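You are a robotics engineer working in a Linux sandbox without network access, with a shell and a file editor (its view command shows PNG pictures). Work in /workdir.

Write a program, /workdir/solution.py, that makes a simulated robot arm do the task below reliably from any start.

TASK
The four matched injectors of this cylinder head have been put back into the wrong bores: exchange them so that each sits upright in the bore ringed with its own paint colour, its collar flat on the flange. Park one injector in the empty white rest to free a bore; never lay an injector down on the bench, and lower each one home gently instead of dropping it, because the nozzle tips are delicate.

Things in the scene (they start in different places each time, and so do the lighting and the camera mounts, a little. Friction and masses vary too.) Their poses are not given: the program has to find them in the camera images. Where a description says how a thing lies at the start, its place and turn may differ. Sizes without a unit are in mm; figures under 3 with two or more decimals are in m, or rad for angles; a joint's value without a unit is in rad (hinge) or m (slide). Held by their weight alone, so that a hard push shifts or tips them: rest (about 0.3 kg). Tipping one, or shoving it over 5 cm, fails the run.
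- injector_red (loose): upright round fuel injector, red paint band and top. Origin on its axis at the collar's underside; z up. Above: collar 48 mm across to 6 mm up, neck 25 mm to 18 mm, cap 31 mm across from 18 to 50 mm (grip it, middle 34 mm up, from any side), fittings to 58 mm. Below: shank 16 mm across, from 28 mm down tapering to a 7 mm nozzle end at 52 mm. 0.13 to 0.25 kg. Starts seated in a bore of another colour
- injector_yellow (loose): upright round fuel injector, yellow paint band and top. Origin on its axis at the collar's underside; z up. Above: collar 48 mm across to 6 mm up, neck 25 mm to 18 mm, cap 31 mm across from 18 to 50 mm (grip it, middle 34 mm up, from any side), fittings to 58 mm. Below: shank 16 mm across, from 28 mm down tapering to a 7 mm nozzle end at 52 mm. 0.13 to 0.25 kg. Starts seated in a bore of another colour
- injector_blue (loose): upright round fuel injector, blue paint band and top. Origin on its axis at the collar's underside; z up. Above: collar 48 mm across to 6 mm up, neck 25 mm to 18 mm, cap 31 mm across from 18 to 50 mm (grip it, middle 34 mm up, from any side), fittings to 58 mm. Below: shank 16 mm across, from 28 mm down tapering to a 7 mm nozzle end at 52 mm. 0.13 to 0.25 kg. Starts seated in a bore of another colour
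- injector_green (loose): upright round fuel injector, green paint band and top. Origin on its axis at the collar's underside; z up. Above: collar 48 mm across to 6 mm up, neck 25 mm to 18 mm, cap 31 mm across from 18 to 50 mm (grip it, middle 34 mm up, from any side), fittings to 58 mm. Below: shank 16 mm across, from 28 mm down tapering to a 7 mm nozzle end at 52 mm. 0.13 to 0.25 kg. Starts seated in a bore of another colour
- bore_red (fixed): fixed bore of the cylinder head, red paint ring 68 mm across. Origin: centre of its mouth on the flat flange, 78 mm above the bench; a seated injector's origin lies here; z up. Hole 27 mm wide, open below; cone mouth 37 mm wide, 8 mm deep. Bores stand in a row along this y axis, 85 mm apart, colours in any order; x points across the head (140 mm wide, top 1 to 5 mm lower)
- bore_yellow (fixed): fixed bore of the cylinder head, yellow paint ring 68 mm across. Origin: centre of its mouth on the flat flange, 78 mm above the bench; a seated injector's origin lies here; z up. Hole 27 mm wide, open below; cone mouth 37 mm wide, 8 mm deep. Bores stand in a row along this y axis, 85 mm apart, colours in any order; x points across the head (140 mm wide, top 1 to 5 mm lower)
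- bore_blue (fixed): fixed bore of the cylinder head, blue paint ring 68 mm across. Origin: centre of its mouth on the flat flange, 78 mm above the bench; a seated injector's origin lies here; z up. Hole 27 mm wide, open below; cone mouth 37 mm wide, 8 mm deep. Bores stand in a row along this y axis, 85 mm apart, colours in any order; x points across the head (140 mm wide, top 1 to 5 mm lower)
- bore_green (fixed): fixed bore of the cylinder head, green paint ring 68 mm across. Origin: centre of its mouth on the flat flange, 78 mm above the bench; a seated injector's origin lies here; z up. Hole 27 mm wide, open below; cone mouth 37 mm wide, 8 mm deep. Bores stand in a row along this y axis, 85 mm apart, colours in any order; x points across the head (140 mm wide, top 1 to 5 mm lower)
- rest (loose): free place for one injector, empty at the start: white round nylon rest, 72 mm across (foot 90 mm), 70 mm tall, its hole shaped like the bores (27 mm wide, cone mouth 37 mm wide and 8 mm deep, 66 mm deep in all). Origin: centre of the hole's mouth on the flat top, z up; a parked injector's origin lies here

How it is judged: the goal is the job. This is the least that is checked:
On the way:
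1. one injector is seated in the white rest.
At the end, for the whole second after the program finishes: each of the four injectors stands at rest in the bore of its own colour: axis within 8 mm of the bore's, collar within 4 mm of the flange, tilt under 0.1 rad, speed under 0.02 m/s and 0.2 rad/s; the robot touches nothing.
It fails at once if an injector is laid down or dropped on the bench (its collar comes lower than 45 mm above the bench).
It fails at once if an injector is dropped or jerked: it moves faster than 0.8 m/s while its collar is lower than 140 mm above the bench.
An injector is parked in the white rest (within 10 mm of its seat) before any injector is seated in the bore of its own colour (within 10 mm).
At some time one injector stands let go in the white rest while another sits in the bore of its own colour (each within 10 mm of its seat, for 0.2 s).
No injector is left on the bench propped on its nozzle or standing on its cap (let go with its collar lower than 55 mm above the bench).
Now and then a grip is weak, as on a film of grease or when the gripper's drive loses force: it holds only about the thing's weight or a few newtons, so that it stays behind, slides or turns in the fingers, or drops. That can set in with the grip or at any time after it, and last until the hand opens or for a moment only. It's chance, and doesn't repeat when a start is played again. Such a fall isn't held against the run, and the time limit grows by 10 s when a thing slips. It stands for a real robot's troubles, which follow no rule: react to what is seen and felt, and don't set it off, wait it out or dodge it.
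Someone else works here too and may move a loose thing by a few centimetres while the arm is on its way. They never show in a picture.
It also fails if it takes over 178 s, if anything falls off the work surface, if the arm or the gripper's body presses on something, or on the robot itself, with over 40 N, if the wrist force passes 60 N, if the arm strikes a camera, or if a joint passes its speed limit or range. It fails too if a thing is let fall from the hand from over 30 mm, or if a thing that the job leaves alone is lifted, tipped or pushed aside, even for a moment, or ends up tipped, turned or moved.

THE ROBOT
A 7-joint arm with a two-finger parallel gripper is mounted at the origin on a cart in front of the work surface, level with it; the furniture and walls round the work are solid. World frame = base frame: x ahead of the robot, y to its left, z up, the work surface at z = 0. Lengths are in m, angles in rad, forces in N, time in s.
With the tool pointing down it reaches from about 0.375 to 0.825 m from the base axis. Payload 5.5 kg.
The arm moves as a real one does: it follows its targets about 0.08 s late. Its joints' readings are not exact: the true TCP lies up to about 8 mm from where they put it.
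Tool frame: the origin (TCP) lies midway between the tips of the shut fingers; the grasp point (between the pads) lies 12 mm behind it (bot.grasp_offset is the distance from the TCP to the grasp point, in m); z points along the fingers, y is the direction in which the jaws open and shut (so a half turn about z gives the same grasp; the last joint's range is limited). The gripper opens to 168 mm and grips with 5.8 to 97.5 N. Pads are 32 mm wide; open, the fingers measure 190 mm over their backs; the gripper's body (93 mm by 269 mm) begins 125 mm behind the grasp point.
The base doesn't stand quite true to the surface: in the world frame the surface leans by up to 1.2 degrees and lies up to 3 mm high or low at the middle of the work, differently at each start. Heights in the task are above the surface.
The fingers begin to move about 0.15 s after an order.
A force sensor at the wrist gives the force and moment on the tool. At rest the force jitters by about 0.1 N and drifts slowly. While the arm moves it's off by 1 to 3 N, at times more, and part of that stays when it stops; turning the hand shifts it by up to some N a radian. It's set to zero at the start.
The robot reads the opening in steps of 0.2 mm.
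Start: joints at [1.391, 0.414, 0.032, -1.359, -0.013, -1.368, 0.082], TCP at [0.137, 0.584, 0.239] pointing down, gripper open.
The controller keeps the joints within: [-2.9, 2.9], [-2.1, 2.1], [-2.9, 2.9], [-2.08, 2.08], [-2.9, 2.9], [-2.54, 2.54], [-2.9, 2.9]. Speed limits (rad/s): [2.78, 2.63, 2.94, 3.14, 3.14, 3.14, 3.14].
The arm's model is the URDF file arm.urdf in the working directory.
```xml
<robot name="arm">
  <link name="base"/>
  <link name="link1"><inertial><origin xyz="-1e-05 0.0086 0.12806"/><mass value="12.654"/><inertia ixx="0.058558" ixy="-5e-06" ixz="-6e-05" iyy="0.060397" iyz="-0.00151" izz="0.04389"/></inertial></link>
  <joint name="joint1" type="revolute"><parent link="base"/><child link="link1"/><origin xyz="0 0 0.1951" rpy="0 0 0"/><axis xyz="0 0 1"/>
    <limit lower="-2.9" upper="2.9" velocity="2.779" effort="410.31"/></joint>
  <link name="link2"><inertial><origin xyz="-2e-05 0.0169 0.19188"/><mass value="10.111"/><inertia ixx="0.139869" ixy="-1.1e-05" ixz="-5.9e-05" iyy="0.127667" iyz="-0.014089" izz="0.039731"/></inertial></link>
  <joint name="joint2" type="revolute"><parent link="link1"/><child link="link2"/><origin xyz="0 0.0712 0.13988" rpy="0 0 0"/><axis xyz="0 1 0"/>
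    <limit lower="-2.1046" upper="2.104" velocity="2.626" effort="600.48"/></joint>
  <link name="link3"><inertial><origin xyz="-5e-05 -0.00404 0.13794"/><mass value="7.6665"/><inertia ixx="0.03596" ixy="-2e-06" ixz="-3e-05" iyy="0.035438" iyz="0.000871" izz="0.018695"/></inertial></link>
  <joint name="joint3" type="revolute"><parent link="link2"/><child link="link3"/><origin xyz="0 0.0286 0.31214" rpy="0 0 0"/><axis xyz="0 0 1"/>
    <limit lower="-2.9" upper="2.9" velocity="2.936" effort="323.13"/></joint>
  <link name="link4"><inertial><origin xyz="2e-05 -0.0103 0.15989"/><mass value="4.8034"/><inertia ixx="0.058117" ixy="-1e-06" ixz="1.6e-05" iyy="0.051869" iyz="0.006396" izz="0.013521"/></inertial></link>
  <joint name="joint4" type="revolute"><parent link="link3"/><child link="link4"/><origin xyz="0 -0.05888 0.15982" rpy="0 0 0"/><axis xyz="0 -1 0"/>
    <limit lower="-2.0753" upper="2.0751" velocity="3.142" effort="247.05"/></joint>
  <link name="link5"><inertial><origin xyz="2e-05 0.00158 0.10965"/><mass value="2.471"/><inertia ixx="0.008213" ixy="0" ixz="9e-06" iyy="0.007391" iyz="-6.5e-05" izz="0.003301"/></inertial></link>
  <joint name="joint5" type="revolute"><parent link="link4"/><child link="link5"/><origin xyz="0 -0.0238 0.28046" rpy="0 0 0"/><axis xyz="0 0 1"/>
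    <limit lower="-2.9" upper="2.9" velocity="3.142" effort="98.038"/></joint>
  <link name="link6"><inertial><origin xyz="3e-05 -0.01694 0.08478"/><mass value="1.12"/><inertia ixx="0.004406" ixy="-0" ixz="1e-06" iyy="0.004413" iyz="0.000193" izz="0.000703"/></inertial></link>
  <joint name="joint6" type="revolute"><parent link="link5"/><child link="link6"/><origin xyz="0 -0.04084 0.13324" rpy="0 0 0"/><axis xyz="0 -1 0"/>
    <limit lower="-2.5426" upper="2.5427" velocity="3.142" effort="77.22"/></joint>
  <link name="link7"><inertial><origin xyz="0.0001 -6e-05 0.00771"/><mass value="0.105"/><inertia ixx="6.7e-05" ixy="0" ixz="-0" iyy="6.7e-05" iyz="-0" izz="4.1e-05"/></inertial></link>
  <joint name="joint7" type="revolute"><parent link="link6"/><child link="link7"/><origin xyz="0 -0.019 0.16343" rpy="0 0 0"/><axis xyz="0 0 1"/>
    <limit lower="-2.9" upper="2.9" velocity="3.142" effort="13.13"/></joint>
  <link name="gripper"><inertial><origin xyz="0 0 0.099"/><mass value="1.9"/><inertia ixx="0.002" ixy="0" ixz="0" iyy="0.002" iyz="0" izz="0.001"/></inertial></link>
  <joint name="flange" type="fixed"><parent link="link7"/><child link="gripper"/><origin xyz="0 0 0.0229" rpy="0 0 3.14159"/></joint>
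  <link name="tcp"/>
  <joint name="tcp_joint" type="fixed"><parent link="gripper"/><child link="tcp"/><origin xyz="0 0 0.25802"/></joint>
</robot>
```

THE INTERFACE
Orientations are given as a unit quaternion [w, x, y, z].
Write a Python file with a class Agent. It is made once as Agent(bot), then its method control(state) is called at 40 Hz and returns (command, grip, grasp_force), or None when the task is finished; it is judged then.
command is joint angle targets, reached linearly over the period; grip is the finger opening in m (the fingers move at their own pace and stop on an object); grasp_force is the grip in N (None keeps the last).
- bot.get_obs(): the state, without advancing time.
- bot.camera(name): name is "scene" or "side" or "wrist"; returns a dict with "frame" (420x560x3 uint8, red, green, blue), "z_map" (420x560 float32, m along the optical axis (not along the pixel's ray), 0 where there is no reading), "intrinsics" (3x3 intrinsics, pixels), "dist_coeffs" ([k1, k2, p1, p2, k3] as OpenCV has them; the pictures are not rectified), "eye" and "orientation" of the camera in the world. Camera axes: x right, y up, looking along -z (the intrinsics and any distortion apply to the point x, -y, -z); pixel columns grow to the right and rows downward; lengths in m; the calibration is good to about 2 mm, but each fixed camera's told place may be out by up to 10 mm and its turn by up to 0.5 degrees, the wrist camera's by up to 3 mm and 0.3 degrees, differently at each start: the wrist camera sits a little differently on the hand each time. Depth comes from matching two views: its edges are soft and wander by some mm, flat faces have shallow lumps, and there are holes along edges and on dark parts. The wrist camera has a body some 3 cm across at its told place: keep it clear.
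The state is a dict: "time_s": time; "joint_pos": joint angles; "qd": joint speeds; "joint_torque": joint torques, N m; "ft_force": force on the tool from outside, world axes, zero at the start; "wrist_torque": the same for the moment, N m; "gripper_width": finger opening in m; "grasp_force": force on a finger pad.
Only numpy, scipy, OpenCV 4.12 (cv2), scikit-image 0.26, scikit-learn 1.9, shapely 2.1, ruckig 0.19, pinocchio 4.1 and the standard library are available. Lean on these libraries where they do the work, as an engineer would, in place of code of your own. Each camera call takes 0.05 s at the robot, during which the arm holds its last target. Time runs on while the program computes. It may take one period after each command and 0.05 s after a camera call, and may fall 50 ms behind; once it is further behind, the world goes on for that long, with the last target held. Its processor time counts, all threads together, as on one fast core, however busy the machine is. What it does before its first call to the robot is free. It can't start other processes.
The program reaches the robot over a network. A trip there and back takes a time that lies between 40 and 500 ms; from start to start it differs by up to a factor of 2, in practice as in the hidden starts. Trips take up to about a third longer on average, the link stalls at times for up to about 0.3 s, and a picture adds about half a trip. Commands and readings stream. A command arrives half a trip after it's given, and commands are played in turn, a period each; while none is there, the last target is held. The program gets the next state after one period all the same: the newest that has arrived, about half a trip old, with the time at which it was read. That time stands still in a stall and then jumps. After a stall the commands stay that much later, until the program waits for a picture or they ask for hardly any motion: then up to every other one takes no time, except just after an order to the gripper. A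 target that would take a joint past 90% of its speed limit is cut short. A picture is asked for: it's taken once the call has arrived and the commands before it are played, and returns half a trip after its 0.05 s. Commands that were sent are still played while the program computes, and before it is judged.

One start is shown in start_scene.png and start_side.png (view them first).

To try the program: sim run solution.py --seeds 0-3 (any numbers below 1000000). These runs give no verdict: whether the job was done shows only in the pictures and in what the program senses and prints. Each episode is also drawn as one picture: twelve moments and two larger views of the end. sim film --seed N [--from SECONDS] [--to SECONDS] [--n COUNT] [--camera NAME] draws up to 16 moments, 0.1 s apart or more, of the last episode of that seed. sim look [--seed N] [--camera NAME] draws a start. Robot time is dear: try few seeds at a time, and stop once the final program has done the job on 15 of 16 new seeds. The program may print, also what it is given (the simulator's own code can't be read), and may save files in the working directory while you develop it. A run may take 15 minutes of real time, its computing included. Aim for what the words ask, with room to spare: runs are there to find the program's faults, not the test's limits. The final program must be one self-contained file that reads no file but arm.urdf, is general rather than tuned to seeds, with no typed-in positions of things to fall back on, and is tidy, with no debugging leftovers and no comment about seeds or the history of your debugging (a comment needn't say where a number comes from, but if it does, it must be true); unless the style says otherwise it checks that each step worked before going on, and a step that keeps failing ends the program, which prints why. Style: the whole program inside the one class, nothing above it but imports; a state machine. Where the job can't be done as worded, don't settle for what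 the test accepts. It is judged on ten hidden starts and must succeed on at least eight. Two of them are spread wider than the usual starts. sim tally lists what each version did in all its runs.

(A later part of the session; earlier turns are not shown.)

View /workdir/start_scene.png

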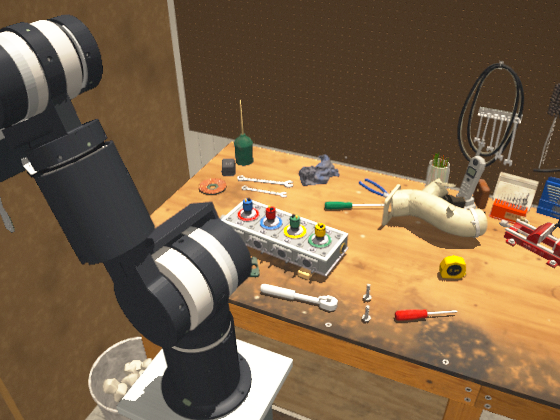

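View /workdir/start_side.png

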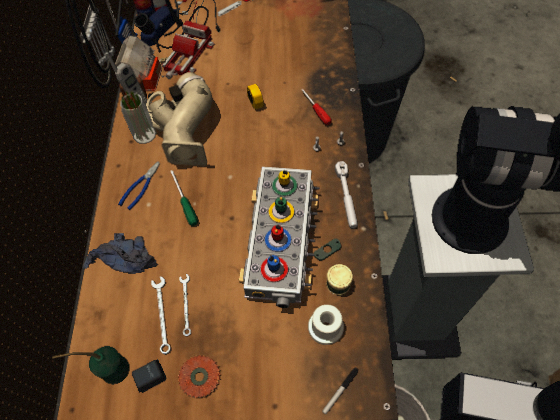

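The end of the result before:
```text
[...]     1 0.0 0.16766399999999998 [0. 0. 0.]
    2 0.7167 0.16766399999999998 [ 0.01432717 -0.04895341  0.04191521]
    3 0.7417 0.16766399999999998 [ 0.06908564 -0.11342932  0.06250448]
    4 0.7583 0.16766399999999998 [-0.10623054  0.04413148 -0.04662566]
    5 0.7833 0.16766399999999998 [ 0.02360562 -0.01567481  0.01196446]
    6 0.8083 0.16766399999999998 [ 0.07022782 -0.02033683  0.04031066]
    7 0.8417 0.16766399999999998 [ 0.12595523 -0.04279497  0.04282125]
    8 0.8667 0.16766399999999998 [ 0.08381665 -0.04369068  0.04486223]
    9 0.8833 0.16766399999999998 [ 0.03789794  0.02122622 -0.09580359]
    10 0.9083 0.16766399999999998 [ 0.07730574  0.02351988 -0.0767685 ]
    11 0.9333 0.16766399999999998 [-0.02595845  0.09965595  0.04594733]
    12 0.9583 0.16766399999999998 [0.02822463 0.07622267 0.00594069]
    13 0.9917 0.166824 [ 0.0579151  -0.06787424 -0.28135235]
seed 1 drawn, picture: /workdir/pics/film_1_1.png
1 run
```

```bash
cd /workdir; cat > dev/k.py <<'E'
import numpy as np, pickle, cv2, pinocchio as pin
from scipy.spatial.transform import Rotation as Rot
np.set_printoptions(precision=4,suppress=True,linewidth=160)
m=pin.buildModelFromUrdf('arm.urdf'); dd=m.createData(); fid=m.getFrameId('tcp')
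def fk(q):
    pin.framesForwardKinematics(m,dd,np.array(q)); return dd.oMf[fid].homogeneous.copy()
def camT(c):
    T=np.eye(4); T[:3,:3]=Rot.from_quat(c['orientation'],scalar_first=True).as_matrix()@np.diag([1,-1,-1]); T[:3,3]=c['eye']; return T
def cloud(c):
    u,v=np.meshgrid(np.arange(560.),np.arange(420.))
    n=cv2.undistortPoints(np.stack([u,v],-1).reshape(-1,1,2),c['intrinsics'],c['dist_coeffs']).reshape(420,560,2)
    P=np.concatenate([n,np.ones((420,560,1))],-1)*c['z_map'][...,None]
    T=camT(c); return P@T[:3,:3].T+T[:3,3]
E
python3 -c "
import sys; sys.path.insert(0,'dev')
from k import *
d=pickle.load(open('data/p0.pkl','rb'))
T=fk(d['st']['joint_pos']); print(T); print(np.linalg.inv(T)@camT(d['wrist']))
for j in range(1,8): print(j,dd.oMi[j].translation)
out=[]
for n in('side','scene','wrist'):
  c=d[n]; P=cloud(c); z=np.clip((P[...,2]+.02)/.2,0,1)
  if n=='wrist': z=np.clip(c['z_map']/.5,0,1)
  h=cv2.applyColorMap((z*255).astype(np.uint8),cv2.COLORMAP_TURBO); h[c['z_map']==0]=0
  out.append(np.hstack([c['frame'][...,::-1],h]))
cv2.imwrite('m.png',np.vstack(out))
P=cloud(d['side'])
for u,v in[(244,180),(249,205),(255,233),(260,263),(339,322),(103,355),(50,412),(380,415),(215,110),(135,100),(348,272)]: print(u,v,P[v,u])
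"
```

View /workdir/m.png

```text
[[ 0.2277  0.9737 -0.0002  0.1365]
 [ 0.9737 -0.2277 -0.0009  0.584 ]
 [-0.0009 -0.     -1.      0.238 ]
 [ 0.      0.      0.      1.    ]]
[[ 0.0011 -0.978  -0.2087  0.0744]
 [ 1.      0.0006  0.0024 -0.0101]
 [-0.0023 -0.2087  0.978  -0.2375]
 [ 0.      0.      0.      1.    ]]
1 [0.     0.     0.1951]
2 [-0.07    0.0128  0.335 ]
3 [-0.0756  0.1416  0.6207]
4 [-0.0059  0.1961  0.7662]
5 [0.0582 0.4642 0.7093]
6 [0.1178 0.5872 0.6824]
7 [0.1366 0.5842 0.5189]
244 180 [ 0.635  -0.0724  0.1225]
249 205 [0.6165 0.0114 0.1288]
255 233 [0.5969 0.0932 0.126 ]
260 263 [0.5805 0.1776 0.1269]
339 322 [0.3851 0.3037 0.0689]
103 355 [0.9347 0.4044 0.0899]
50 412 [ 1.0826  0.5147 -0.0348]
380 415 [0.2887 0.5079 0.0048]
215 110 [ 0.7537 -0.4061  0.0341]
135 100 [ 0.9742 -0.3389  0.1443]
348 272 [0.3567 0.1674 0.0637]
```

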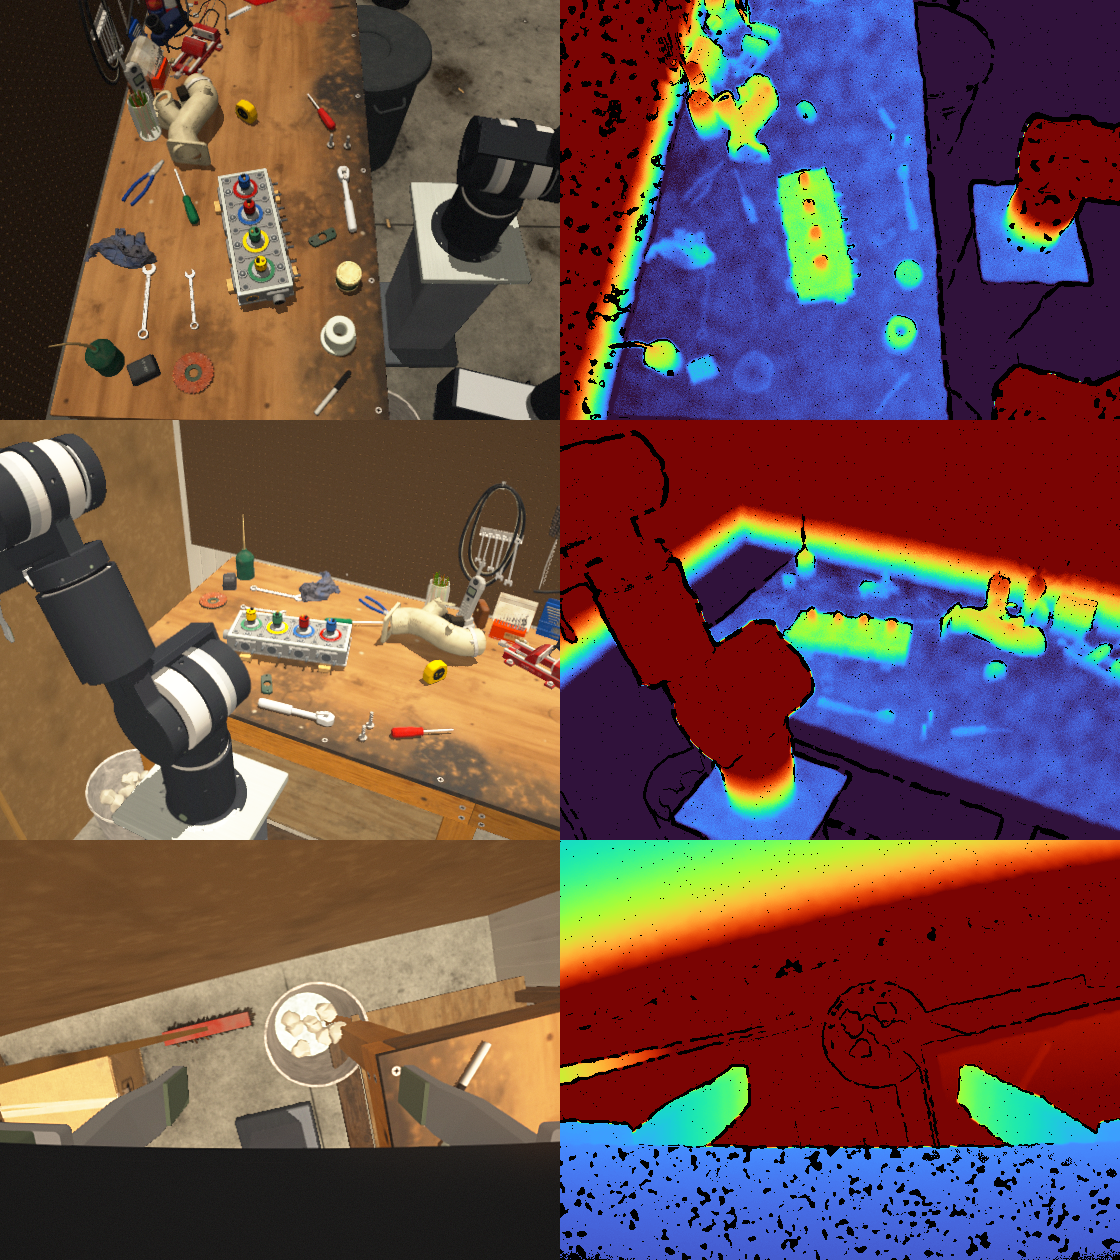

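```bash
cd /workdir; cat > dev/probe1.py <<'E'
import numpy as np, pickle, pinocchio as pin
class Agent:
    def __init__(s,bot):
        s.bot=bot; s.m=pin.buildModelFromUrdf('arm.urdf'); s.d=s.m.createData(); s.f=s.m.getFrameId('tcp')
        s.g=None; s.w=0.168; s.F=25; s.log=[]; s.pics=[]
    def fk(s,q):
        pin.framesForwardKinematics(s.m,s.d,q); return s.d.oMf[s.f].copy()
    def ik(s,p,yaw,q):
        c,n=np.cos(yaw),np.sin(yaw); R=np.array([[c,n,0],[n,-c,0],[0,0,-1.]])
        for i in range(6):
            T=s.fk(q); e=np.r_[p-T.translation,pin.log3(R@T.rotation.T)]
            J=pin.computeFrameJacobian(s.m,s.d,q,s.f,pin.LOCAL_WORLD_ALIGNED); J[:,2]=0
            q=q+np.linalg.pinv(J)@e
        return q
    def go(s,p,yaw,T):
        p=np.array(p);p0,y0=s.p,s.yaw;n=int(T*40)
        for i in range(1,n+1):
            t=i/n;t=t**3*(10-15*t+6*t*t); s.p=p0+(p-p0)*t;s.yaw=y0+(yaw-y0)*t
            s.q=s.ik(s.p,s.yaw,s.q); yield
    def wait(s,T):
        for i in range(int(T*40)): yield
    def pic(s,tag,cams=('wrist',)):
        yield from s.wait(.5)
        for c in cams: s.pics.append((tag,c,s.bot.camera(c),s.bot.get_obs(),s.q.copy()))
    def run(s):
        yield from s.go([.42,.33,.30],s.yaw,2); yield from s.pic('a')
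        yield from s.go([.385,.30,.16],1.57,1.5); yield from s.pic('rest')
        yield from s.go([.6,.05,.35],1.8,2); yield from s.pic('high',('wrist','side','scene'))
        s.w=.075
        yield from s.go([.58,.175,.2],1.8,1.5); yield from s.pic('h200')
        yield from s.go([.58,.175,.15],1.8,1); yield from s.pic('h150')
        yield from s.go([.58,.175,.10],1.8,1); yield from s.pic('h100')
        s.w=0; yield from s.wait(1); yield from s.pic('grip')
        yield from s.go([.58,.175,.18],1.8,1.5); yield from s.pic('lift',('wrist','side','scene'))
        yield from s.go([.385,.30,.18],1.8,2); yield from s.pic('overrest',('wrist','side','scene'))
        yield from s.go([.58,.175,.18],1.8,2); yield from s.wait(.5)
        yield from s.go([.58,.175,.104],1.8,1.5); yield from s.wait(.5)
        for i in range(60):
            s.p=s.p-[0,0,.00012]; s.q=s.ik(s.p,s.yaw,s.q); yield
        yield from s.pic('press')
        s.w=.075; yield from s.wait(1)
        yield from s.go([.58,.175,.2],1.8,1); s.w=0;yield from s.wait(1); yield from s.pic('shut')
    def control(s,st):
        if s.g is None:
            s.q=st['joint_pos'].copy();T=s.fk(s.q);s.p=T.translation;s.yaw=np.arctan2(T.rotation[1,0],T.rotation[0,0]);s.g=s.run()
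        s.log.append((st,s.q.copy(),s.w))
        try: next(s.g)
        except StopIteration:
            pickle.dump((s.pics,s.log),open('data/p1.pkl','wb')); return None
        return s.q,s.w,s.F
E
sim run dev/probe1.py --seeds 1
python3 -c "
import sys; sys.path.insert(0,'dev')
from k import *
pics,log=pickle.load(open('data/p1.pkl','rb'))
o=[]
for tag,n,c,st,q in pics:
  if n=='wrist':
    X=np.linalg.inv(fk(st['joint_pos']))@camT(c); print(tag,X[:3,3],X[:3,2],(fk(st['joint_pos'])-fk(q))[:3,3],st['gripper_width'],st['grasp_force'],st['ft_force'],q)
    o.append(c['frame'][:320,:,::-1])
o+=[o[0]*0]*(12-len(o))
cv2.imwrite('m.png',np.vstack([np.hstack(o[i:i+3]) for i in (0,3,6,9)]))
"
```

View /workdir/m.png

```text
seed 1: ran (33.73 s, 0.05 s of it while the program computed)
  peaks (forces smoothed over 0.04 s; joint_speed as a share of its limit): {'wrist_N': 36.43, 'joint_speed': 0.25}
seed 1 drawn, picture: /workdir/pics/film_2_1.png
1 run
a [ 0.0744 -0.0102 -0.2374] [-0.2088  0.0026  0.978 ] [-0.0001  0.0001 -0.    ] 0.16766399999999998 0.0 [-0.0537  0.1832 -0.1003] [ 0.7212  0.2527  0.0322 -1.4319 -0.0081 -1.4571 -0.5879]
rest [ 0.0744 -0.0099 -0.2373] [-0.2088  0.0024  0.9779] [-0.0001  0.0003  0.0001] 0.16766399999999998 0.0 [0.2323 0.198  0.0643] [ 0.7228  0.2443  0.0322 -1.7981 -0.0087 -1.0993 -0.812 ]
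high [ 0.0745 -0.0102 -0.2375] [-0.2091  0.0029  0.9779] [-0.  0.  0.] 0.16766399999999998 0.0 [0.527  0.6922 0.1328] [ 0.1342  0.4014  0.0322 -1.1067 -0.0126 -1.6336 -1.6369]
h200 [ 0.0745 -0.0101 -0.2373] [-0.2091  0.0025  0.9779] [ 0.0002 -0.0001  0.0001] 0.074928 0.0 [ 0.4895  0.5844 -0.0775] [ 0.3418  0.4461  0.0322 -1.4073 -0.0144 -1.2885 -1.4252]
h150 [ 0.0745 -0.0101 -0.2372] [-0.2091  0.0025  0.9779] [-0.     -0.     -0.0003] 0.074928 0.0 [0.4862 0.6396 0.0275] [ 0.3416  0.4813  0.0322 -1.481  -0.0161 -1.1796 -1.4238]
h100 [ 0.0745 -0.0101 -0.2372] [-0.2091  0.0025  0.9779] [-0.0001  0.     -0.0003] 0.074928 0.0 [0.6954 0.7616 0.2172] [ 0.3415  0.5267  0.0322 -1.5415 -0.0184 -1.0737 -1.4219]
grip [ 0.0745 -0.0101 -0.2372] [-0.2091  0.0024  0.9779] [ 0.0001  0.     -0.0002] 0.030576 24.8443046445027 [1.2704 1.0356 2.9839] [ 0.3415  0.5267  0.0322 -1.5415 -0.0184 -1.0737 -1.4219]
lift [ 0.0745 -0.0101 -0.2372] [-0.2091  0.0024  0.9779] [-0.0001 -0.0001 -0.0002] 0.030576 24.79122509015724 [ 0.6594  0.7015 -2.3235] [ 0.3417  0.4589  0.0322 -1.4384 -0.015  -1.2446 -1.4247]
overrest [ 0.0745 -0.0101 -0.2372] [-0.2091  0.0024  0.9779] [ 0.0002 -0.0002 -0.    ] 0.030576 24.79136755457148 [ 0.6264  0.4804 -2.1401] [ 0.7226  0.2257  0.0322 -1.7688 -0.0079 -1.1473 -1.0428]
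press [ 0.0745 -0.0101 -0.2372] [-0.2091  0.0024  0.9779] [ 0.0012 -0.0002  0.0027] 0.030576 25.08768407162279 [-6.3341  0.153  35.7487] [ 0.3415  0.5299  0.0322 -1.5449 -0.0186 -1.067  -1.4218]
shut [ 0.0745 -0.0101 -0.2372] [-0.2091  0.0024  0.9779] [0.     0.0001 0.    ] 0.000504 0.0 [0.3678 0.6573 0.1681] [ 0.3418  0.4461  0.0322 -1.4073 -0.0144 -1.2885 -1.4252]
```

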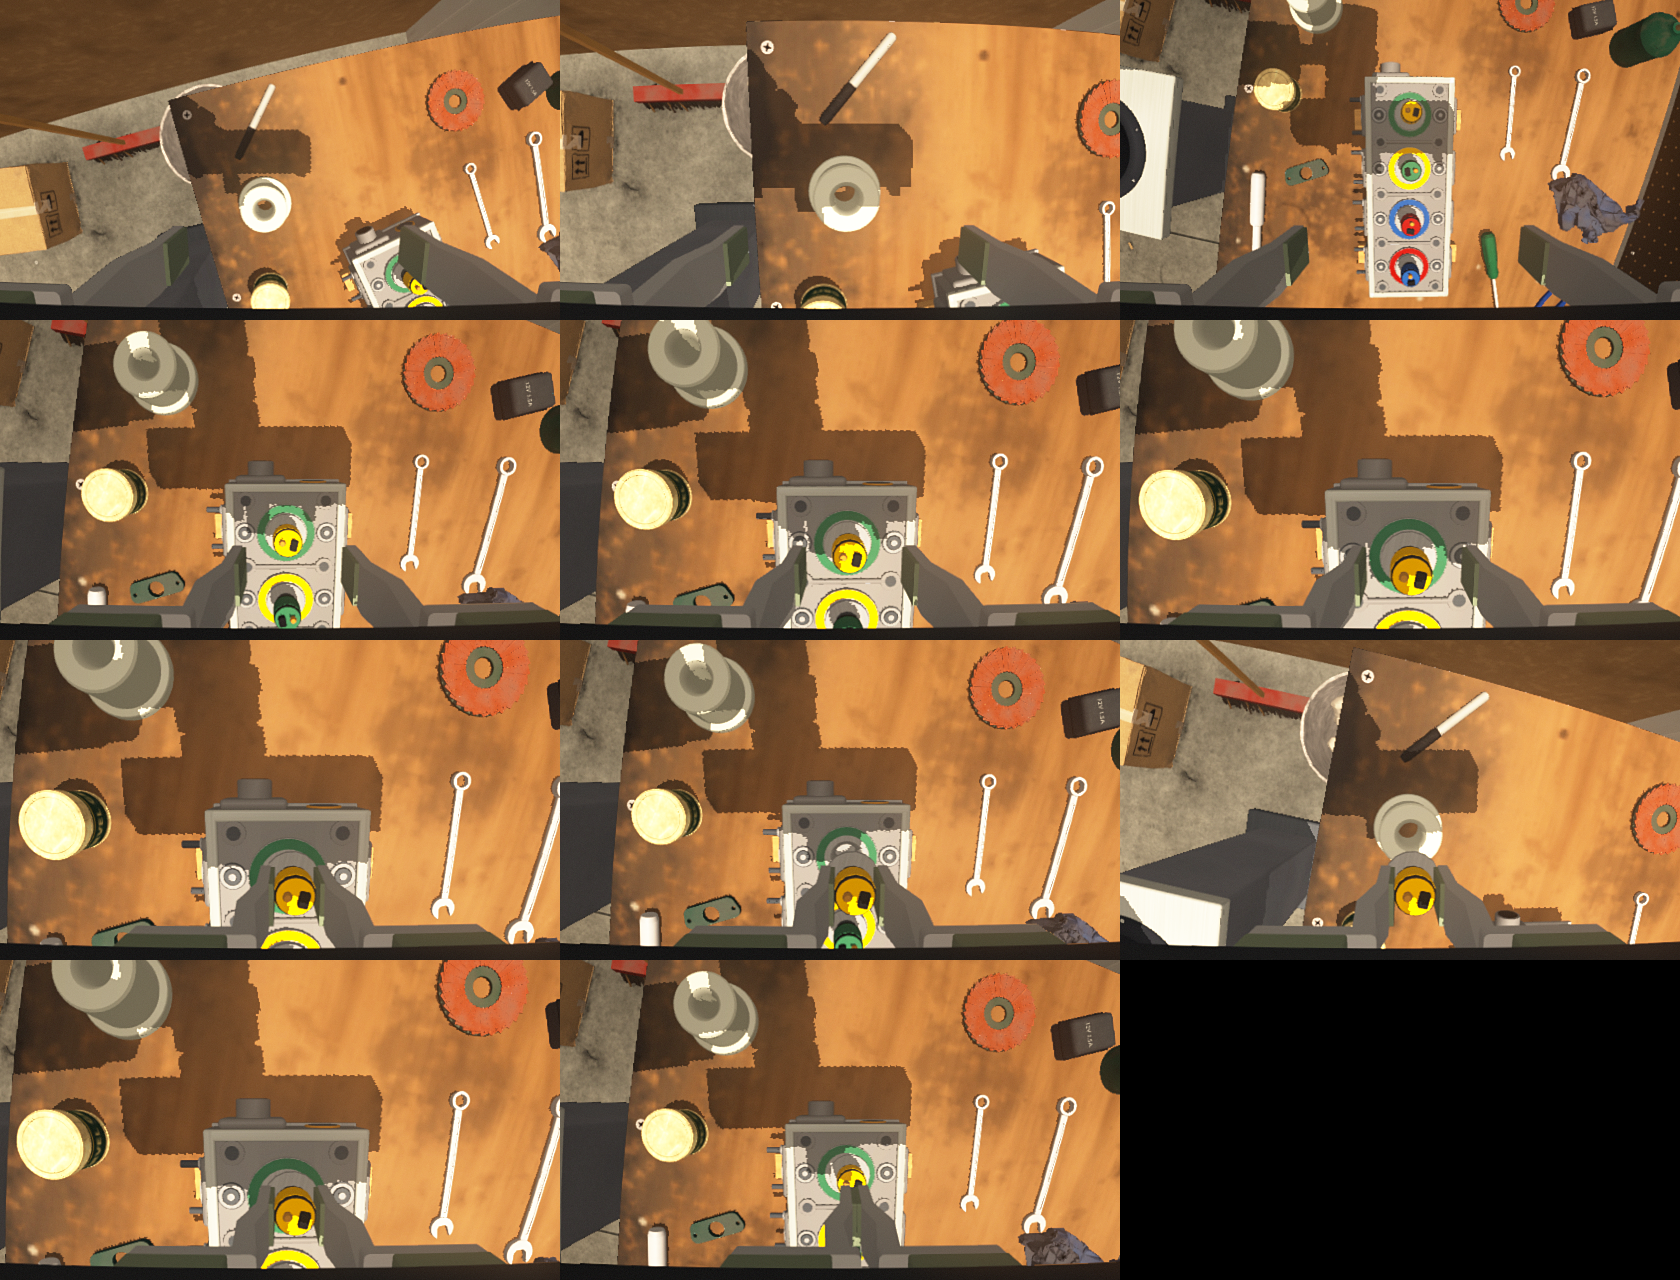

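```bash
cd /workdir; python3 -c "
import sys; sys.path.insert(0,'dev')
from k import *
pics,log=pickle.load(open('data/p1.pkl','rb'))
o=[]
for tag,n,c,st,q in pics:
  if n=='wrist' and tag in('high','h200','h100','lift','overrest','shut'):
    P=cloud(c); z=np.clip((P[...,2]-.05)/.1,0,1) if tag in('high','h200','h100') else np.clip((P[...,2]-.05)/.2,0,1)
    h=cv2.applyColorMap((z*255).astype(np.uint8),cv2.COLORMAP_TURBO); h[c['z_map']==0]=0
    o.append(cv2.resize(np.hstack([c['frame'][130:310,220:360,::-1],h[130:310,220:360]]),None,fx=2.6,fy=2.6,interpolation=cv2.INTER_NEAREST))
  if n=='wrist' and tag in('a','h200','shut','lift'):
    T=fk(st['joint_pos']);L=(cloud(c)-T[:3,3])@T[:3,:3]; ok=(c['z_map']>0)&(np.abs(L[...,0])<.03)&(L[...,2]<.02)&(L[...,2]>-.04)&(np.abs(L[...,1])<.11)
    for s in(1,-1):
      p=L[ok&(L[...,1]*s>0)]; print(tag,s,len(p),np.percentile(p,[1,50,99],axis=0).T.ravel())
cv2.imwrite('m.png',np.vstack([np.hstack(o[i:i+2]) for i in (0,2,4)]))
for st,q,w in log[::8]:
  if st['time_s']>12: print(round(st['time_s'],2),fk(q)[:3,3],fk(st['joint_pos'])[2,3].round(4),w,round(st['gripper_width'],4),round(st['grasp_force'],1),st['ft_force'].round(1),st['wrist_torque'].round(2))
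"
```

View /workdir/m.png

```text
a 1 910 [-0.0236  0.0034  0.0154  0.0816  0.083   0.1007 -0.0397 -0.0231  0.0069]
a -1 791 [-0.0267  0.0045  0.0149 -0.1019 -0.0841 -0.083  -0.0397 -0.0233  0.0044]
h200 1 627 [-0.0227  0.0065  0.0158  0.036   0.0369  0.0598 -0.0397 -0.0243  0.0171]
h200 -1 462 [-0.0245  0.01    0.0152 -0.0608 -0.039  -0.0368 -0.0398 -0.0242  0.0168]
lift 1 1234 [-0.0233  0.0049  0.0156  0.0004  0.0097  0.0304 -0.0391 -0.0234  0.0197]
lift -1 1311 [-0.0219  0.0054  0.0157 -0.0317 -0.0094 -0.0001 -0.0389 -0.0232  0.0198]
shut 1 222 [-0.0289  0.0143  0.0154  0.0001  0.0051  0.0306 -0.0397 -0.0219  0.0175]
shut -1 237 [-0.0188  0.0143  0.0151 -0.0219 -0.0062 -0.0002 -0.0395 -0.0223  0.016 ]
12.33 [0.58   0.175  0.1496] 0.1497 0.075 0.0749 0.0 [0.6 0.6 0. ] [ 0.02  0.02 -0.02]
12.53 [0.58   0.175  0.1418] 0.1497 0.075 0.0749 0.0 [0.4 0.6 0.5] [ 0.02  0.04 -0.01]
12.74 [0.58  0.175 0.125] 0.1439 0.075 0.0749 0.0 [0.2 0.2 1.4] [ 0.02  0.02 -0.  ]
12.93 [0.58   0.175  0.1082] 0.1272 0.075 0.0749 0.0 [1.1 0.7 0.7] [ 0.02  0.03 -0.01]
13.13 [0.58   0.175  0.1004] 0.1083 0.075 0.0749 0.0 [0.5 1.  0.1] [ 0.01  0.03 -0.01]
13.33 [0.58  0.175 0.1  ] 0.1002 0.075 0.0749 0.0 [ 0.7  0.8 -0.4] [ 0.02  0.02 -0.01]
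13.53 [0.58  0.175 0.1  ] 0.0998 0.075 0.0749 0.0 [0.7 0.8 0.1] [ 0.03  0.01 -0.01]
13.74 [0.58  0.175 0.1  ] 0.0997 0.075 0.0749 0.0 [0.7 0.7 0.3] [ 0.02  0.02 -0.01]
14.2 [0.58  0.175 0.1  ] 0.0997 0 0.0749 0.0 [0.7 0.8 0.1] [ 0.02  0.02 -0.01]
14.41 [0.58  0.175 0.1  ] 0.0998 0 0.0581 0.0 [ 0.6  0.8 -0.1] [ 0.02  0.01 -0.01]
14.6 [0.58  0.175 0.1  ] 0.0998 0 0.0306 24.8 [1.1 1.  3. ] [ 0.06 -0.04 -0.01]
14.81 [0.58  0.175 0.1  ] 0.0998 0 0.0306 24.8 [1.3 1.  2.9] [ 0.07 -0.09 -0.01]
15.0 [0.58  0.175 0.1  ] 0.0998 0 0.0306 24.8 [1.3 1.  3. ] [ 0.07 -0.09 -0.01]
15.2 [0.58  0.175 0.1  ] 0.0998 0 0.0306 24.8 [1.4 1.  3. ] [ 0.07 -0.09 -0.01]
15.4 [0.58  0.175 0.1  ] 0.0998 0 0.0306 24.8 [1.4 1.1 3. ] [ 0.07 -0.08 -0.01]
15.86 [0.58   0.175  0.1002] 0.0998 0 0.0306 24.8 [1.2 1.1 3. ] [ 0.07 -0.09  0.  ]
16.06 [0.58   0.175  0.1046] 0.0998 0 0.0306 24.8 [1.3 1.  2.9] [ 0.07 -0.08 -0.01]
16.27 [0.58   0.175  0.1168] 0.1015 0 0.0306 24.8 [ 0.   1.  -3.3] [-0.   0.1 -0. ]
16.46 [0.58  0.175 0.135] 0.1141 0 0.0306 24.8 [ 0.5  0.8 -2.8] [ 0.03  0.02 -0.01]
16.66 [0.58   0.175  0.1546] 0.1333 0 0.0306 24.8 [ 0.3  0.4 -2.3] [ 0.02  0.04 -0.01]
16.86 [0.58   0.175  0.1703] 0.1533 0 0.0306 24.8 [ 0.8  0.7 -2.5] [ 0.03  0.04 -0.01]
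17.06 [0.58   0.175  0.1785] 0.1694 0 0.0306 24.8 [ 0.3  0.6 -2. ] [ 0.02  0.04 -0.01]
17.26 [0.58  0.175 0.18 ] 0.1782 0 0.0306 24.8 [ 0.3  0.4 -2.1] [ 0.02  0.04 -0.01]
17.46 [0.58  0.175 0.18 ] 0.1798 0 0.0306 24.8 [ 0.6  0.6 -2.2] [ 0.02  0.05 -0.01]
17.66 [0.58  0.175 0.18 ] 0.1799 0 0.0306 24.8 [ 0.5  0.6 -2.4] [ 0.01  0.04 -0.01]
18.62 [0.5798 0.1751 0.18  ] 0.18 0 0.0306 24.8 [ 0.7  0.8 -2.3] [ 0.02  0.04 -0.01]
18.82 [0.5748 0.1783 0.18  ] 0.1803 0 0.0306 24.8 [ 0.5  0.2 -2.4] [-0.03  0.03 -0.01]
19.02 [0.5598 0.1879 0.18  ] 0.1815 0 0.0306 24.8 [ 1.4  0.5 -1.8] [-0.   -0.1  -0.01]
19.22 [0.5341 0.2044 0.18  ] 0.1801 0 0.0306 24.8 [ 1.3  0.1 -2.1] [-0.03 -0.04 -0.01]
19.42 [0.5007 0.2259 0.18  ] 0.1802 0 0.0306 24.8 [ 1.2  0.4 -2. ] [-0.01 -0.03 -0.  ]
19.62 [0.4643 0.2491 0.18  ] 0.1805 0 0.0306 24.8 [ 0.1  0.5 -2. ] [-0.    0.01 -0.02]
19.81 [0.4309 0.2706 0.18  ] 0.1807 0 0.0306 24.8 [ 1.4 -0.1 -2.2] [ 0.03  0.05 -0.01]
20.02 [0.4052 0.2871 0.18  ] 0.1809 0 0.0306 24.8 [-0.2  1.  -2.6] [ 0.04  0.09 -0.01]
20.23 [0.3902 0.2967 0.18  ] 0.181 0 0.0306 24.8 [ 0.   1.9 -1.8] [ 0.06  0.12 -0.01]
20.42 [0.3852 0.2999 0.18  ] 0.1803 0 0.0306 24.8 [ 0.2  1.3 -2.5] [ 0.05  0.11 -0.01]
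20.62 [0.385 0.3   0.18 ] 0.1799 0 0.0306 24.8 [ 0.1  0.6 -2.2] [ 0.03  0.07 -0.01]
20.82 [0.385 0.3   0.18 ] 0.1799 0 0.0306 24.8 [ 0.6  0.5 -2.1] [ 0.01  0.03 -0.01]
21.02 [0.385 0.3   0.18 ] 0.1799 0 0.0306 24.8 [ 0.5  0.4 -2. ] [ 0.01  0.04 -0.  ]
21.99 [0.3867 0.2989 0.18  ] 0.18 0 0.0306 24.8 [ 0.6  0.5 -2. ] [ 0.01  0.02 -0.01]
22.19 [0.3963 0.2928 0.18  ] 0.18 0 0.0306 24.8 [ 0.2  1.3 -2. ] [ 0.1   0.08 -0.01]
22.39 [0.4168 0.2796 0.18  ] 0.1809 0 0.0306 24.8 [-0.3  1.2 -2. ] [ 0.05  0.14 -0.  ]
22.59 [0.4469 0.2603 0.18  ] 0.1804 0 0.0306 24.8 [ 0.6  1.5 -1.6] [ 0.04  0.11 -0.01]
22.79 [0.4825 0.2375 0.18  ] 0.1798 0 0.0306 24.8 [-0.1  1.  -2.2] [ 0.03  0.08 -0.01]
23.0 [0.5181 0.2147 0.18  ] 0.1798 0 0.0306 24.8 [ 0.9  1.  -1.6] [ 0.    0.04 -0.  ]
23.2 [0.5482 0.1954 0.18  ] 0.1795 0 0.0306 24.8 [ 1.6  0.5 -2.2] [-0.03 -0.01 -0.01]
23.39 [0.5687 0.1822 0.18  ] 0.1791 0 0.0306 24.8 [ 0.7  0.4 -2.1] [-0.03 -0.03 -0.  ]
23.59 [0.5783 0.1761 0.18  ] 0.1793 0 0.0306 24.8 [ 0.9  0.2 -1.8] [-0.04 -0.04 -0.01]
23.79 [0.58  0.175 0.18 ] 0.1797 0 0.0306 24.8 [ 1.   0.2 -2. ] [-0.02 -0.03 -0.01]
23.98 [0.58  0.175 0.18 ] 0.1801 0 0.0306 24.8 [ 0.6  0.9 -2.2] [ 0.02  0.03 -0.01]
24.19 [0.58  0.175 0.18 ] 0.1801 0 0.0306 24.8 [ 0.5  0.7 -2.2] [ 0.01  0.04 -0.01]
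24.39 [0.58   0.175  0.1798] 0.1801 0 0.0306 24.8 [ 0.4  0.7 -2.3] [ 0.02  0.04 -0.  ]
24.59 [0.58   0.175  0.1756] 0.1802 0 0.0306 24.8 [ 0.5  0.6 -2.1] [ 0.01  0.04 -0.01]
24.8 [0.58  0.175 0.164] 0.1781 0 0.0306 24.8 [ 0.7  1.2 -1.6] [ 0.07  0.02 -0.  ]
24.99 [0.58   0.175  0.1467] 0.1662 0 0.0306 24.8 [ 1.   0.5 -2.3] [ 0.02  0.05 -0.02]
25.19 [0.58   0.175  0.1281] 0.1486 0 0.0306 24.8 [ 0.9  0.5 -2. ] [ 0.02  0.04 -0.01]
25.4 [0.58   0.175  0.1133] 0.1288 0 0.0306 24.8 [ 0.4  0.7 -2.1] [ 0.02  0.04 -0.01]
25.59 [0.58   0.175  0.1055] 0.114 0 0.0306 24.8 [ 0.4  0.8 -2.6] [ 0.02  0.04 -0.01]
25.79 [0.58  0.175 0.104] 0.1056 0 0.0306 24.8 [ 0.4  0.7 -2.9] [ 0.03  0.04 -0.01]
25.99 [0.58  0.175 0.104] 0.1041 0 0.0306 24.8 [ 0.5  0.7 -2.1] [ 0.02  0.03 -0.01]
26.19 [0.58  0.175 0.104] 0.1041 0 0.0306 24.8 [ 0.5  0.7 -2.2] [ 0.02  0.04 -0.01]
26.39 [0.58   0.175  0.1035] 0.1041 0 0.0306 24.8 [ 0.5  0.7 -2.2] [ 0.02  0.04 -0.01]
26.6 [0.58   0.175  0.1026] 0.1039 0 0.0306 24.8 [ 0.6  0.8 -2.2] [ 0.02  0.02 -0.01]
26.79 [0.58   0.175  0.1016] 0.1028 0 0.0306 24.8 [ 0.5  0.7 -2. ] [ 0.02  0.03 -0.02]
26.99 [0.58   0.175  0.1006] 0.1017 0 0.0306 24.8 [ 0.6  0.8 -2.1] [ 0.02  0.04 -0.02]
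27.19 [0.58   0.175  0.0997] 0.1007 0 0.0306 24.8 [ 0.6  0.7 -2.1] [ 0.02  0.03 -0.01]
27.39 [0.58   0.175  0.0987] 0.0998 0 0.0306 24.8 [0.8 0.8 1.1] [ 0.01  0.03 -0.01]
27.59 [0.58   0.175  0.0978] 0.0997 0 0.0306 25.0 [-2.1  0.4 12.6] [-0.11  0.95 -0.01]
27.79 [0.58   0.175  0.0968] 0.0995 0 0.0306 25.0 [-5.6  0.7 28.2] [-0.05  1.89 -0.01]
27.99 [0.58   0.175  0.0968] 0.0995 0 0.0306 25.1 [-6.4  0.4 36. ] [-0.19  2.1  -0.01]
28.2 [0.58   0.175  0.0968] 0.0995 0 0.0306 25.1 [-6.4  0.3 35.8] [-0.22  2.11 -0.01]
28.66 [0.58   0.175  0.0968] 0.0995 0.075 0.0306 25.1 [-6.4  0.2 35.7] [-0.22  2.1  -0.02]
28.86 [0.58   0.175  0.0968] 0.0994 0.075 0.0309 8.6 [-2.9 -0.2 19.8] [-0.26  1.07 -0.02]
29.06 [0.58   0.175  0.0968] 0.0967 0.075 0.0667 0.0 [ 0.6  0.7 -0.2] [ 0.02  0.03 -0.01]
29.26 [0.58   0.175  0.0968] 0.0965 0.075 0.0749 0.0 [0.7 0.7 0.1] [ 0.02  0.02 -0.01]
29.46 [0.58   0.175  0.0968] 0.0965 0.075 0.0749 0.0 [0.8 0.8 0.2] [ 0.03  0.02 -0.01]
29.66 [0.58   0.175  0.0977] 0.0965 0.075 0.0749 0.0 [0.8 0.8 0.1] [ 0.03  0.02 -0.01]
29.87 [0.58   0.175  0.1136] 0.0965 0.075 0.0749 0.0 [0.7 0.8 0.2] [ 0.03  0.02 -0.01]
30.07 [0.58   0.175  0.1484] 0.1066 0.075 0.0749 0.0 [ 0.5  1.  -1.6] [ 0.03  0.05 -0.01]
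30.26 [0.58   0.175  0.1832] 0.1426 0.075 0.0749 0.0 [0.4 0.7 0.1] [ 0.02  0.01 -0.01]
30.46 [0.58   0.175  0.1991] 0.1799 0.075 0.0749 0.0 [0.9 0.3 0.6] [ 0.02  0.02 -0.01]
30.66 [0.58  0.175 0.2  ] 0.1988 0 0.0749 0.0 [0.5 0.7 1.2] [ 0.02  0.01 -0.01]
30.86 [0.58  0.175 0.2  ] 0.1998 0 0.0749 0.0 [0.7 0.8 0.1] [ 0.02  0.02 -0.02]
31.06 [0.58  0.175 0.2  ] 0.1998 0 0.0407 0.0 [ 0.6  0.7 -0. ] [ 0.01  0.02 -0.01]
31.26 [0.58  0.175 0.2  ] 0.1998 0 0.0029 0.0 [0.6 0.7 0.1] [ 0.01  0.02 -0.01]
31.47 [0.58  0.175 0.2  ] 0.1998 0 0.0005 0.0 [ 0.6  0.7 -0. ] [ 0.02  0.02 -0.01]
31.66 [0.58  0.175 0.2  ] 0.2 0 0.0005 0.0 [0.6 0.6 0. ] [0.03 0.01 0.  ]
31.86 [0.58  0.175 0.2  ] 0.2 0 0.0005 0.0 [0.3 0.7 0.1] [ 0.02  0.02 -0.01]
32.06 [0.58  0.175 0.2  ] 0.2 0 0.0005 0.0 [0.5 0.7 0.1] [ 0.02  0.01 -0.01]
```

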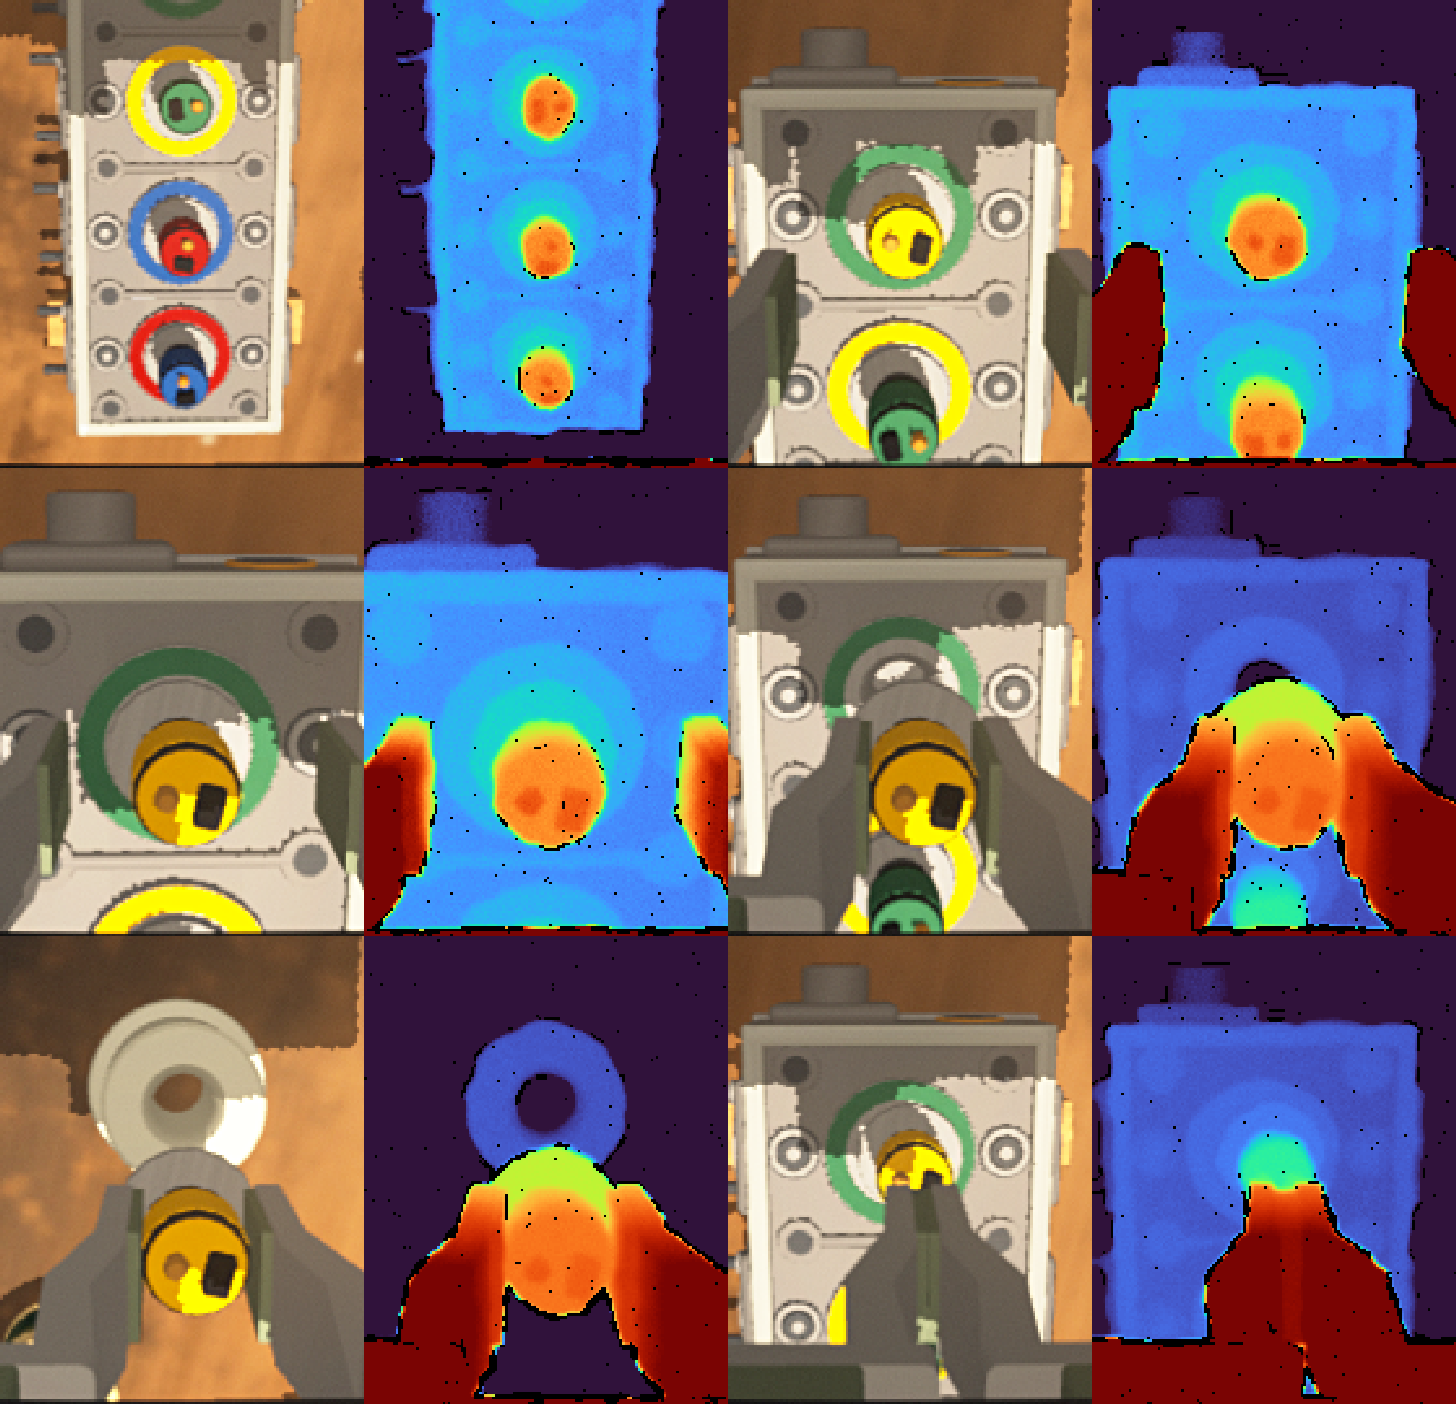

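```bash
cd /workdir; python3 -c "
import sys; sys.path.insert(0,'dev')
from k import *
pics,log=pickle.load(open('data/p1.pkl','rb'))
for tag,n,c,st,q in pics:
  if n=='wrist' and tag in('a','h200','overrest'):
    T=fk(st['joint_pos']);L=(cloud(c)-T[:3,3])@T[:3,:3]
    k=np.ones((3,3),np.uint8); sm=(cv2.dilate(c['z_map'],k)-cv2.erode(c['z_map'],k)<.008)&(c['z_map']>0)
    print(tag,st['gripper_width']/2)
    for z in np.arange(0,-.16,-.012):
      p=L[sm&(np.abs(L[...,2]-z)<.006)&(L[...,1]>0.012)&(np.abs(L[...,0])<.06)&(L[...,1]<.15)]
      if len(p): print('  ',round(z,3),len(p),np.percentile(p[:,:2],[1,99],axis=0).T.ravel())
  if n=='wrist' and tag=='high':
    P=cloud(c); hsv=cv2.cvtColor(c['frame'].astype(np.float32)/255,cv2.COLOR_RGB2HSV)
    for nm,(a,b) in dict(y=(36,70),g=(90,170),b=(195,250),r=(-1,12)).items():
      m_=(hsv[...,0]>a)&(hsv[...,0]<b)&(hsv[...,1]>(.5 if nm in 'yr' else .25))&(np.abs(P[...,2]-.078)<.012)&(np.abs(P[...,0]-.6)<.08)
      p=P[m_];c0=np.median(p,0);p=p[np.linalg.norm(p-c0,axis=1)<.06]
      s=np.linalg.lstsq(np.c_[2*p[:,:2],np.ones(len(p))],(p[:,:2]**2).sum(1),rcond=None)[0]
      print(nm,len(p),s[:2],np.median(p[:,2]),np.percentile(np.linalg.norm(p[:,:2]-s[:2],axis=1),[3,50,97]),np.percentile(hsv[m_],[5,50,95],axis=0).T.ravel())
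"; sim film --seed 1 --from 17 --to 18 --n 2 --camera scene
```

View /workdir/pics/film_2_1.png

```text
a 0.08383199999999999
   -0.012 186 [-0.011   0.0145  0.0822  0.0874]
   -0.024 257 [-0.0106  0.0154  0.0823  0.0876]
   -0.036 311 [-0.0113  0.0154  0.0813  0.0879]
   -0.048 568 [-0.0122  0.0157  0.0819  0.0886]
   -0.06 618 [-0.014   0.0155  0.0849  0.091 ]
   -0.072 775 [-0.0134  0.0152  0.0871  0.0961]
   -0.084 636 [-0.0102  0.0158  0.0897  0.0968]
   -0.096 495 [-0.0035  0.0156  0.0887  0.0967]
   -0.108 460 [0.003  0.0159 0.0876 0.0962]
   -0.12 379 [0.0085 0.0158 0.0867 0.0958]
   -0.132 120 [0.0147 0.0272 0.0844 0.0931]
   -0.144 259 [0.0218 0.0274 0.0839 0.0902]
   -0.156 1599 [0.0284 0.03   0.0129 0.0724]
y 683 [0.5938 0.0892] 0.07423380635390642 [0.0248 0.0298 0.0344] [38.7281 58.1974 59.0588  0.5839  1.      1.      0.7804  1.      1.    ]
g 600 [0.5745 0.1718] 0.07445810867156744 [0.0258 0.0297 0.0334] [ 92.     101.3147 124.3478   0.3024   0.3571   0.3977   0.3412   0.3569   0.6784]
b 514 [0.6131 0.0065] 0.07405069909017775 [0.0253 0.0301 0.0338] [213.7778 216.0451 220.5195   0.325    0.597    0.6705   0.6549   0.7804   0.7961]
r 426 [ 0.6323 -0.0757] 0.07370268374991179 [0.0252 0.0301 0.0342] [2.9522 3.9252 7.7863 0.5649 0.8841 0.9466 0.7422 0.9137 0.9373]
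h200 0.037464
   -0.012 16 [-0.008   0.0154  0.0363  0.0432]
   -0.024 102 [-0.0097  0.0158  0.0362  0.0441]
   -0.036 174 [-0.0095  0.0155  0.036   0.044 ]
   -0.048 441 [-0.0127  0.0149  0.0362  0.044 ]
   -0.06 426 [-0.0127  0.0152  0.0395  0.0462]
   -0.072 552 [-0.0132  0.0156  0.0414  0.0499]
   -0.084 431 [-0.0101  0.0159  0.0439  0.0525]
   -0.096 390 [-0.003   0.0159  0.0429  0.0523]
   -0.108 365 [0.0023 0.0158 0.0418 0.051 ]
   -0.12 238 [0.0095 0.0161 0.0404 0.0475]
   -0.132 225 [0.0152 0.0272 0.0394 0.0804]
   -0.144 1941 [0.0223 0.0276 0.0393 0.0808]
   -0.156 1799 [0.0271 0.03   0.0126 0.0758]
overrest 0.015288
   -0.012 16 [0.0033 0.0157 0.0139 0.0217]
   -0.024 110 [-0.0071  0.0158  0.012   0.0226]
   -0.036 58 [0.0136 0.0152 0.0153 0.0228]
   -0.048 283 [-0.0133  0.0153  0.0139  0.0222]
   -0.06 294 [-0.0122  0.0155  0.0173  0.0251]
   -0.072 483 [-0.0126  0.0156  0.019   0.0278]
   -0.084 305 [-0.0096  0.0155  0.0216  0.0307]
   -0.096 162 [0.0137 0.0156 0.0216 0.0301]
   -0.108 153 [0.0111 0.0158 0.0196 0.0291]
   -0.12 84 [0.0117 0.0161 0.0185 0.0212]
   -0.132 226 [0.0153 0.0272 0.0173 0.0576]
   -0.144 2065 [0.0223 0.0276 0.0175 0.0591]
   -0.156 2166 [0.0271 0.0301 0.0136 0.0718]
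picture: /workdir/pics/part_0_1.png
```

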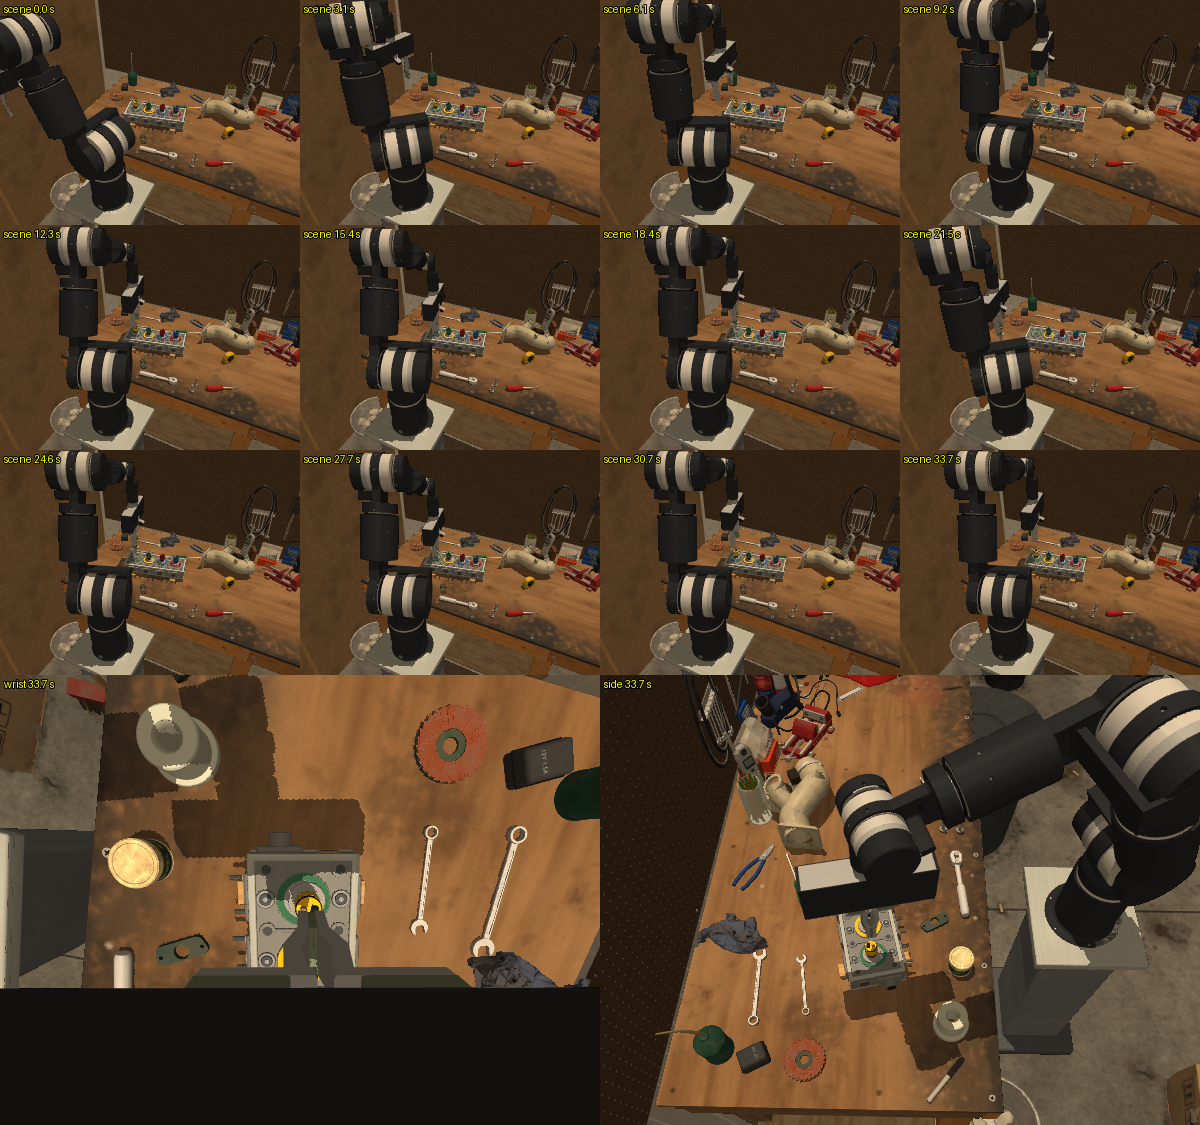

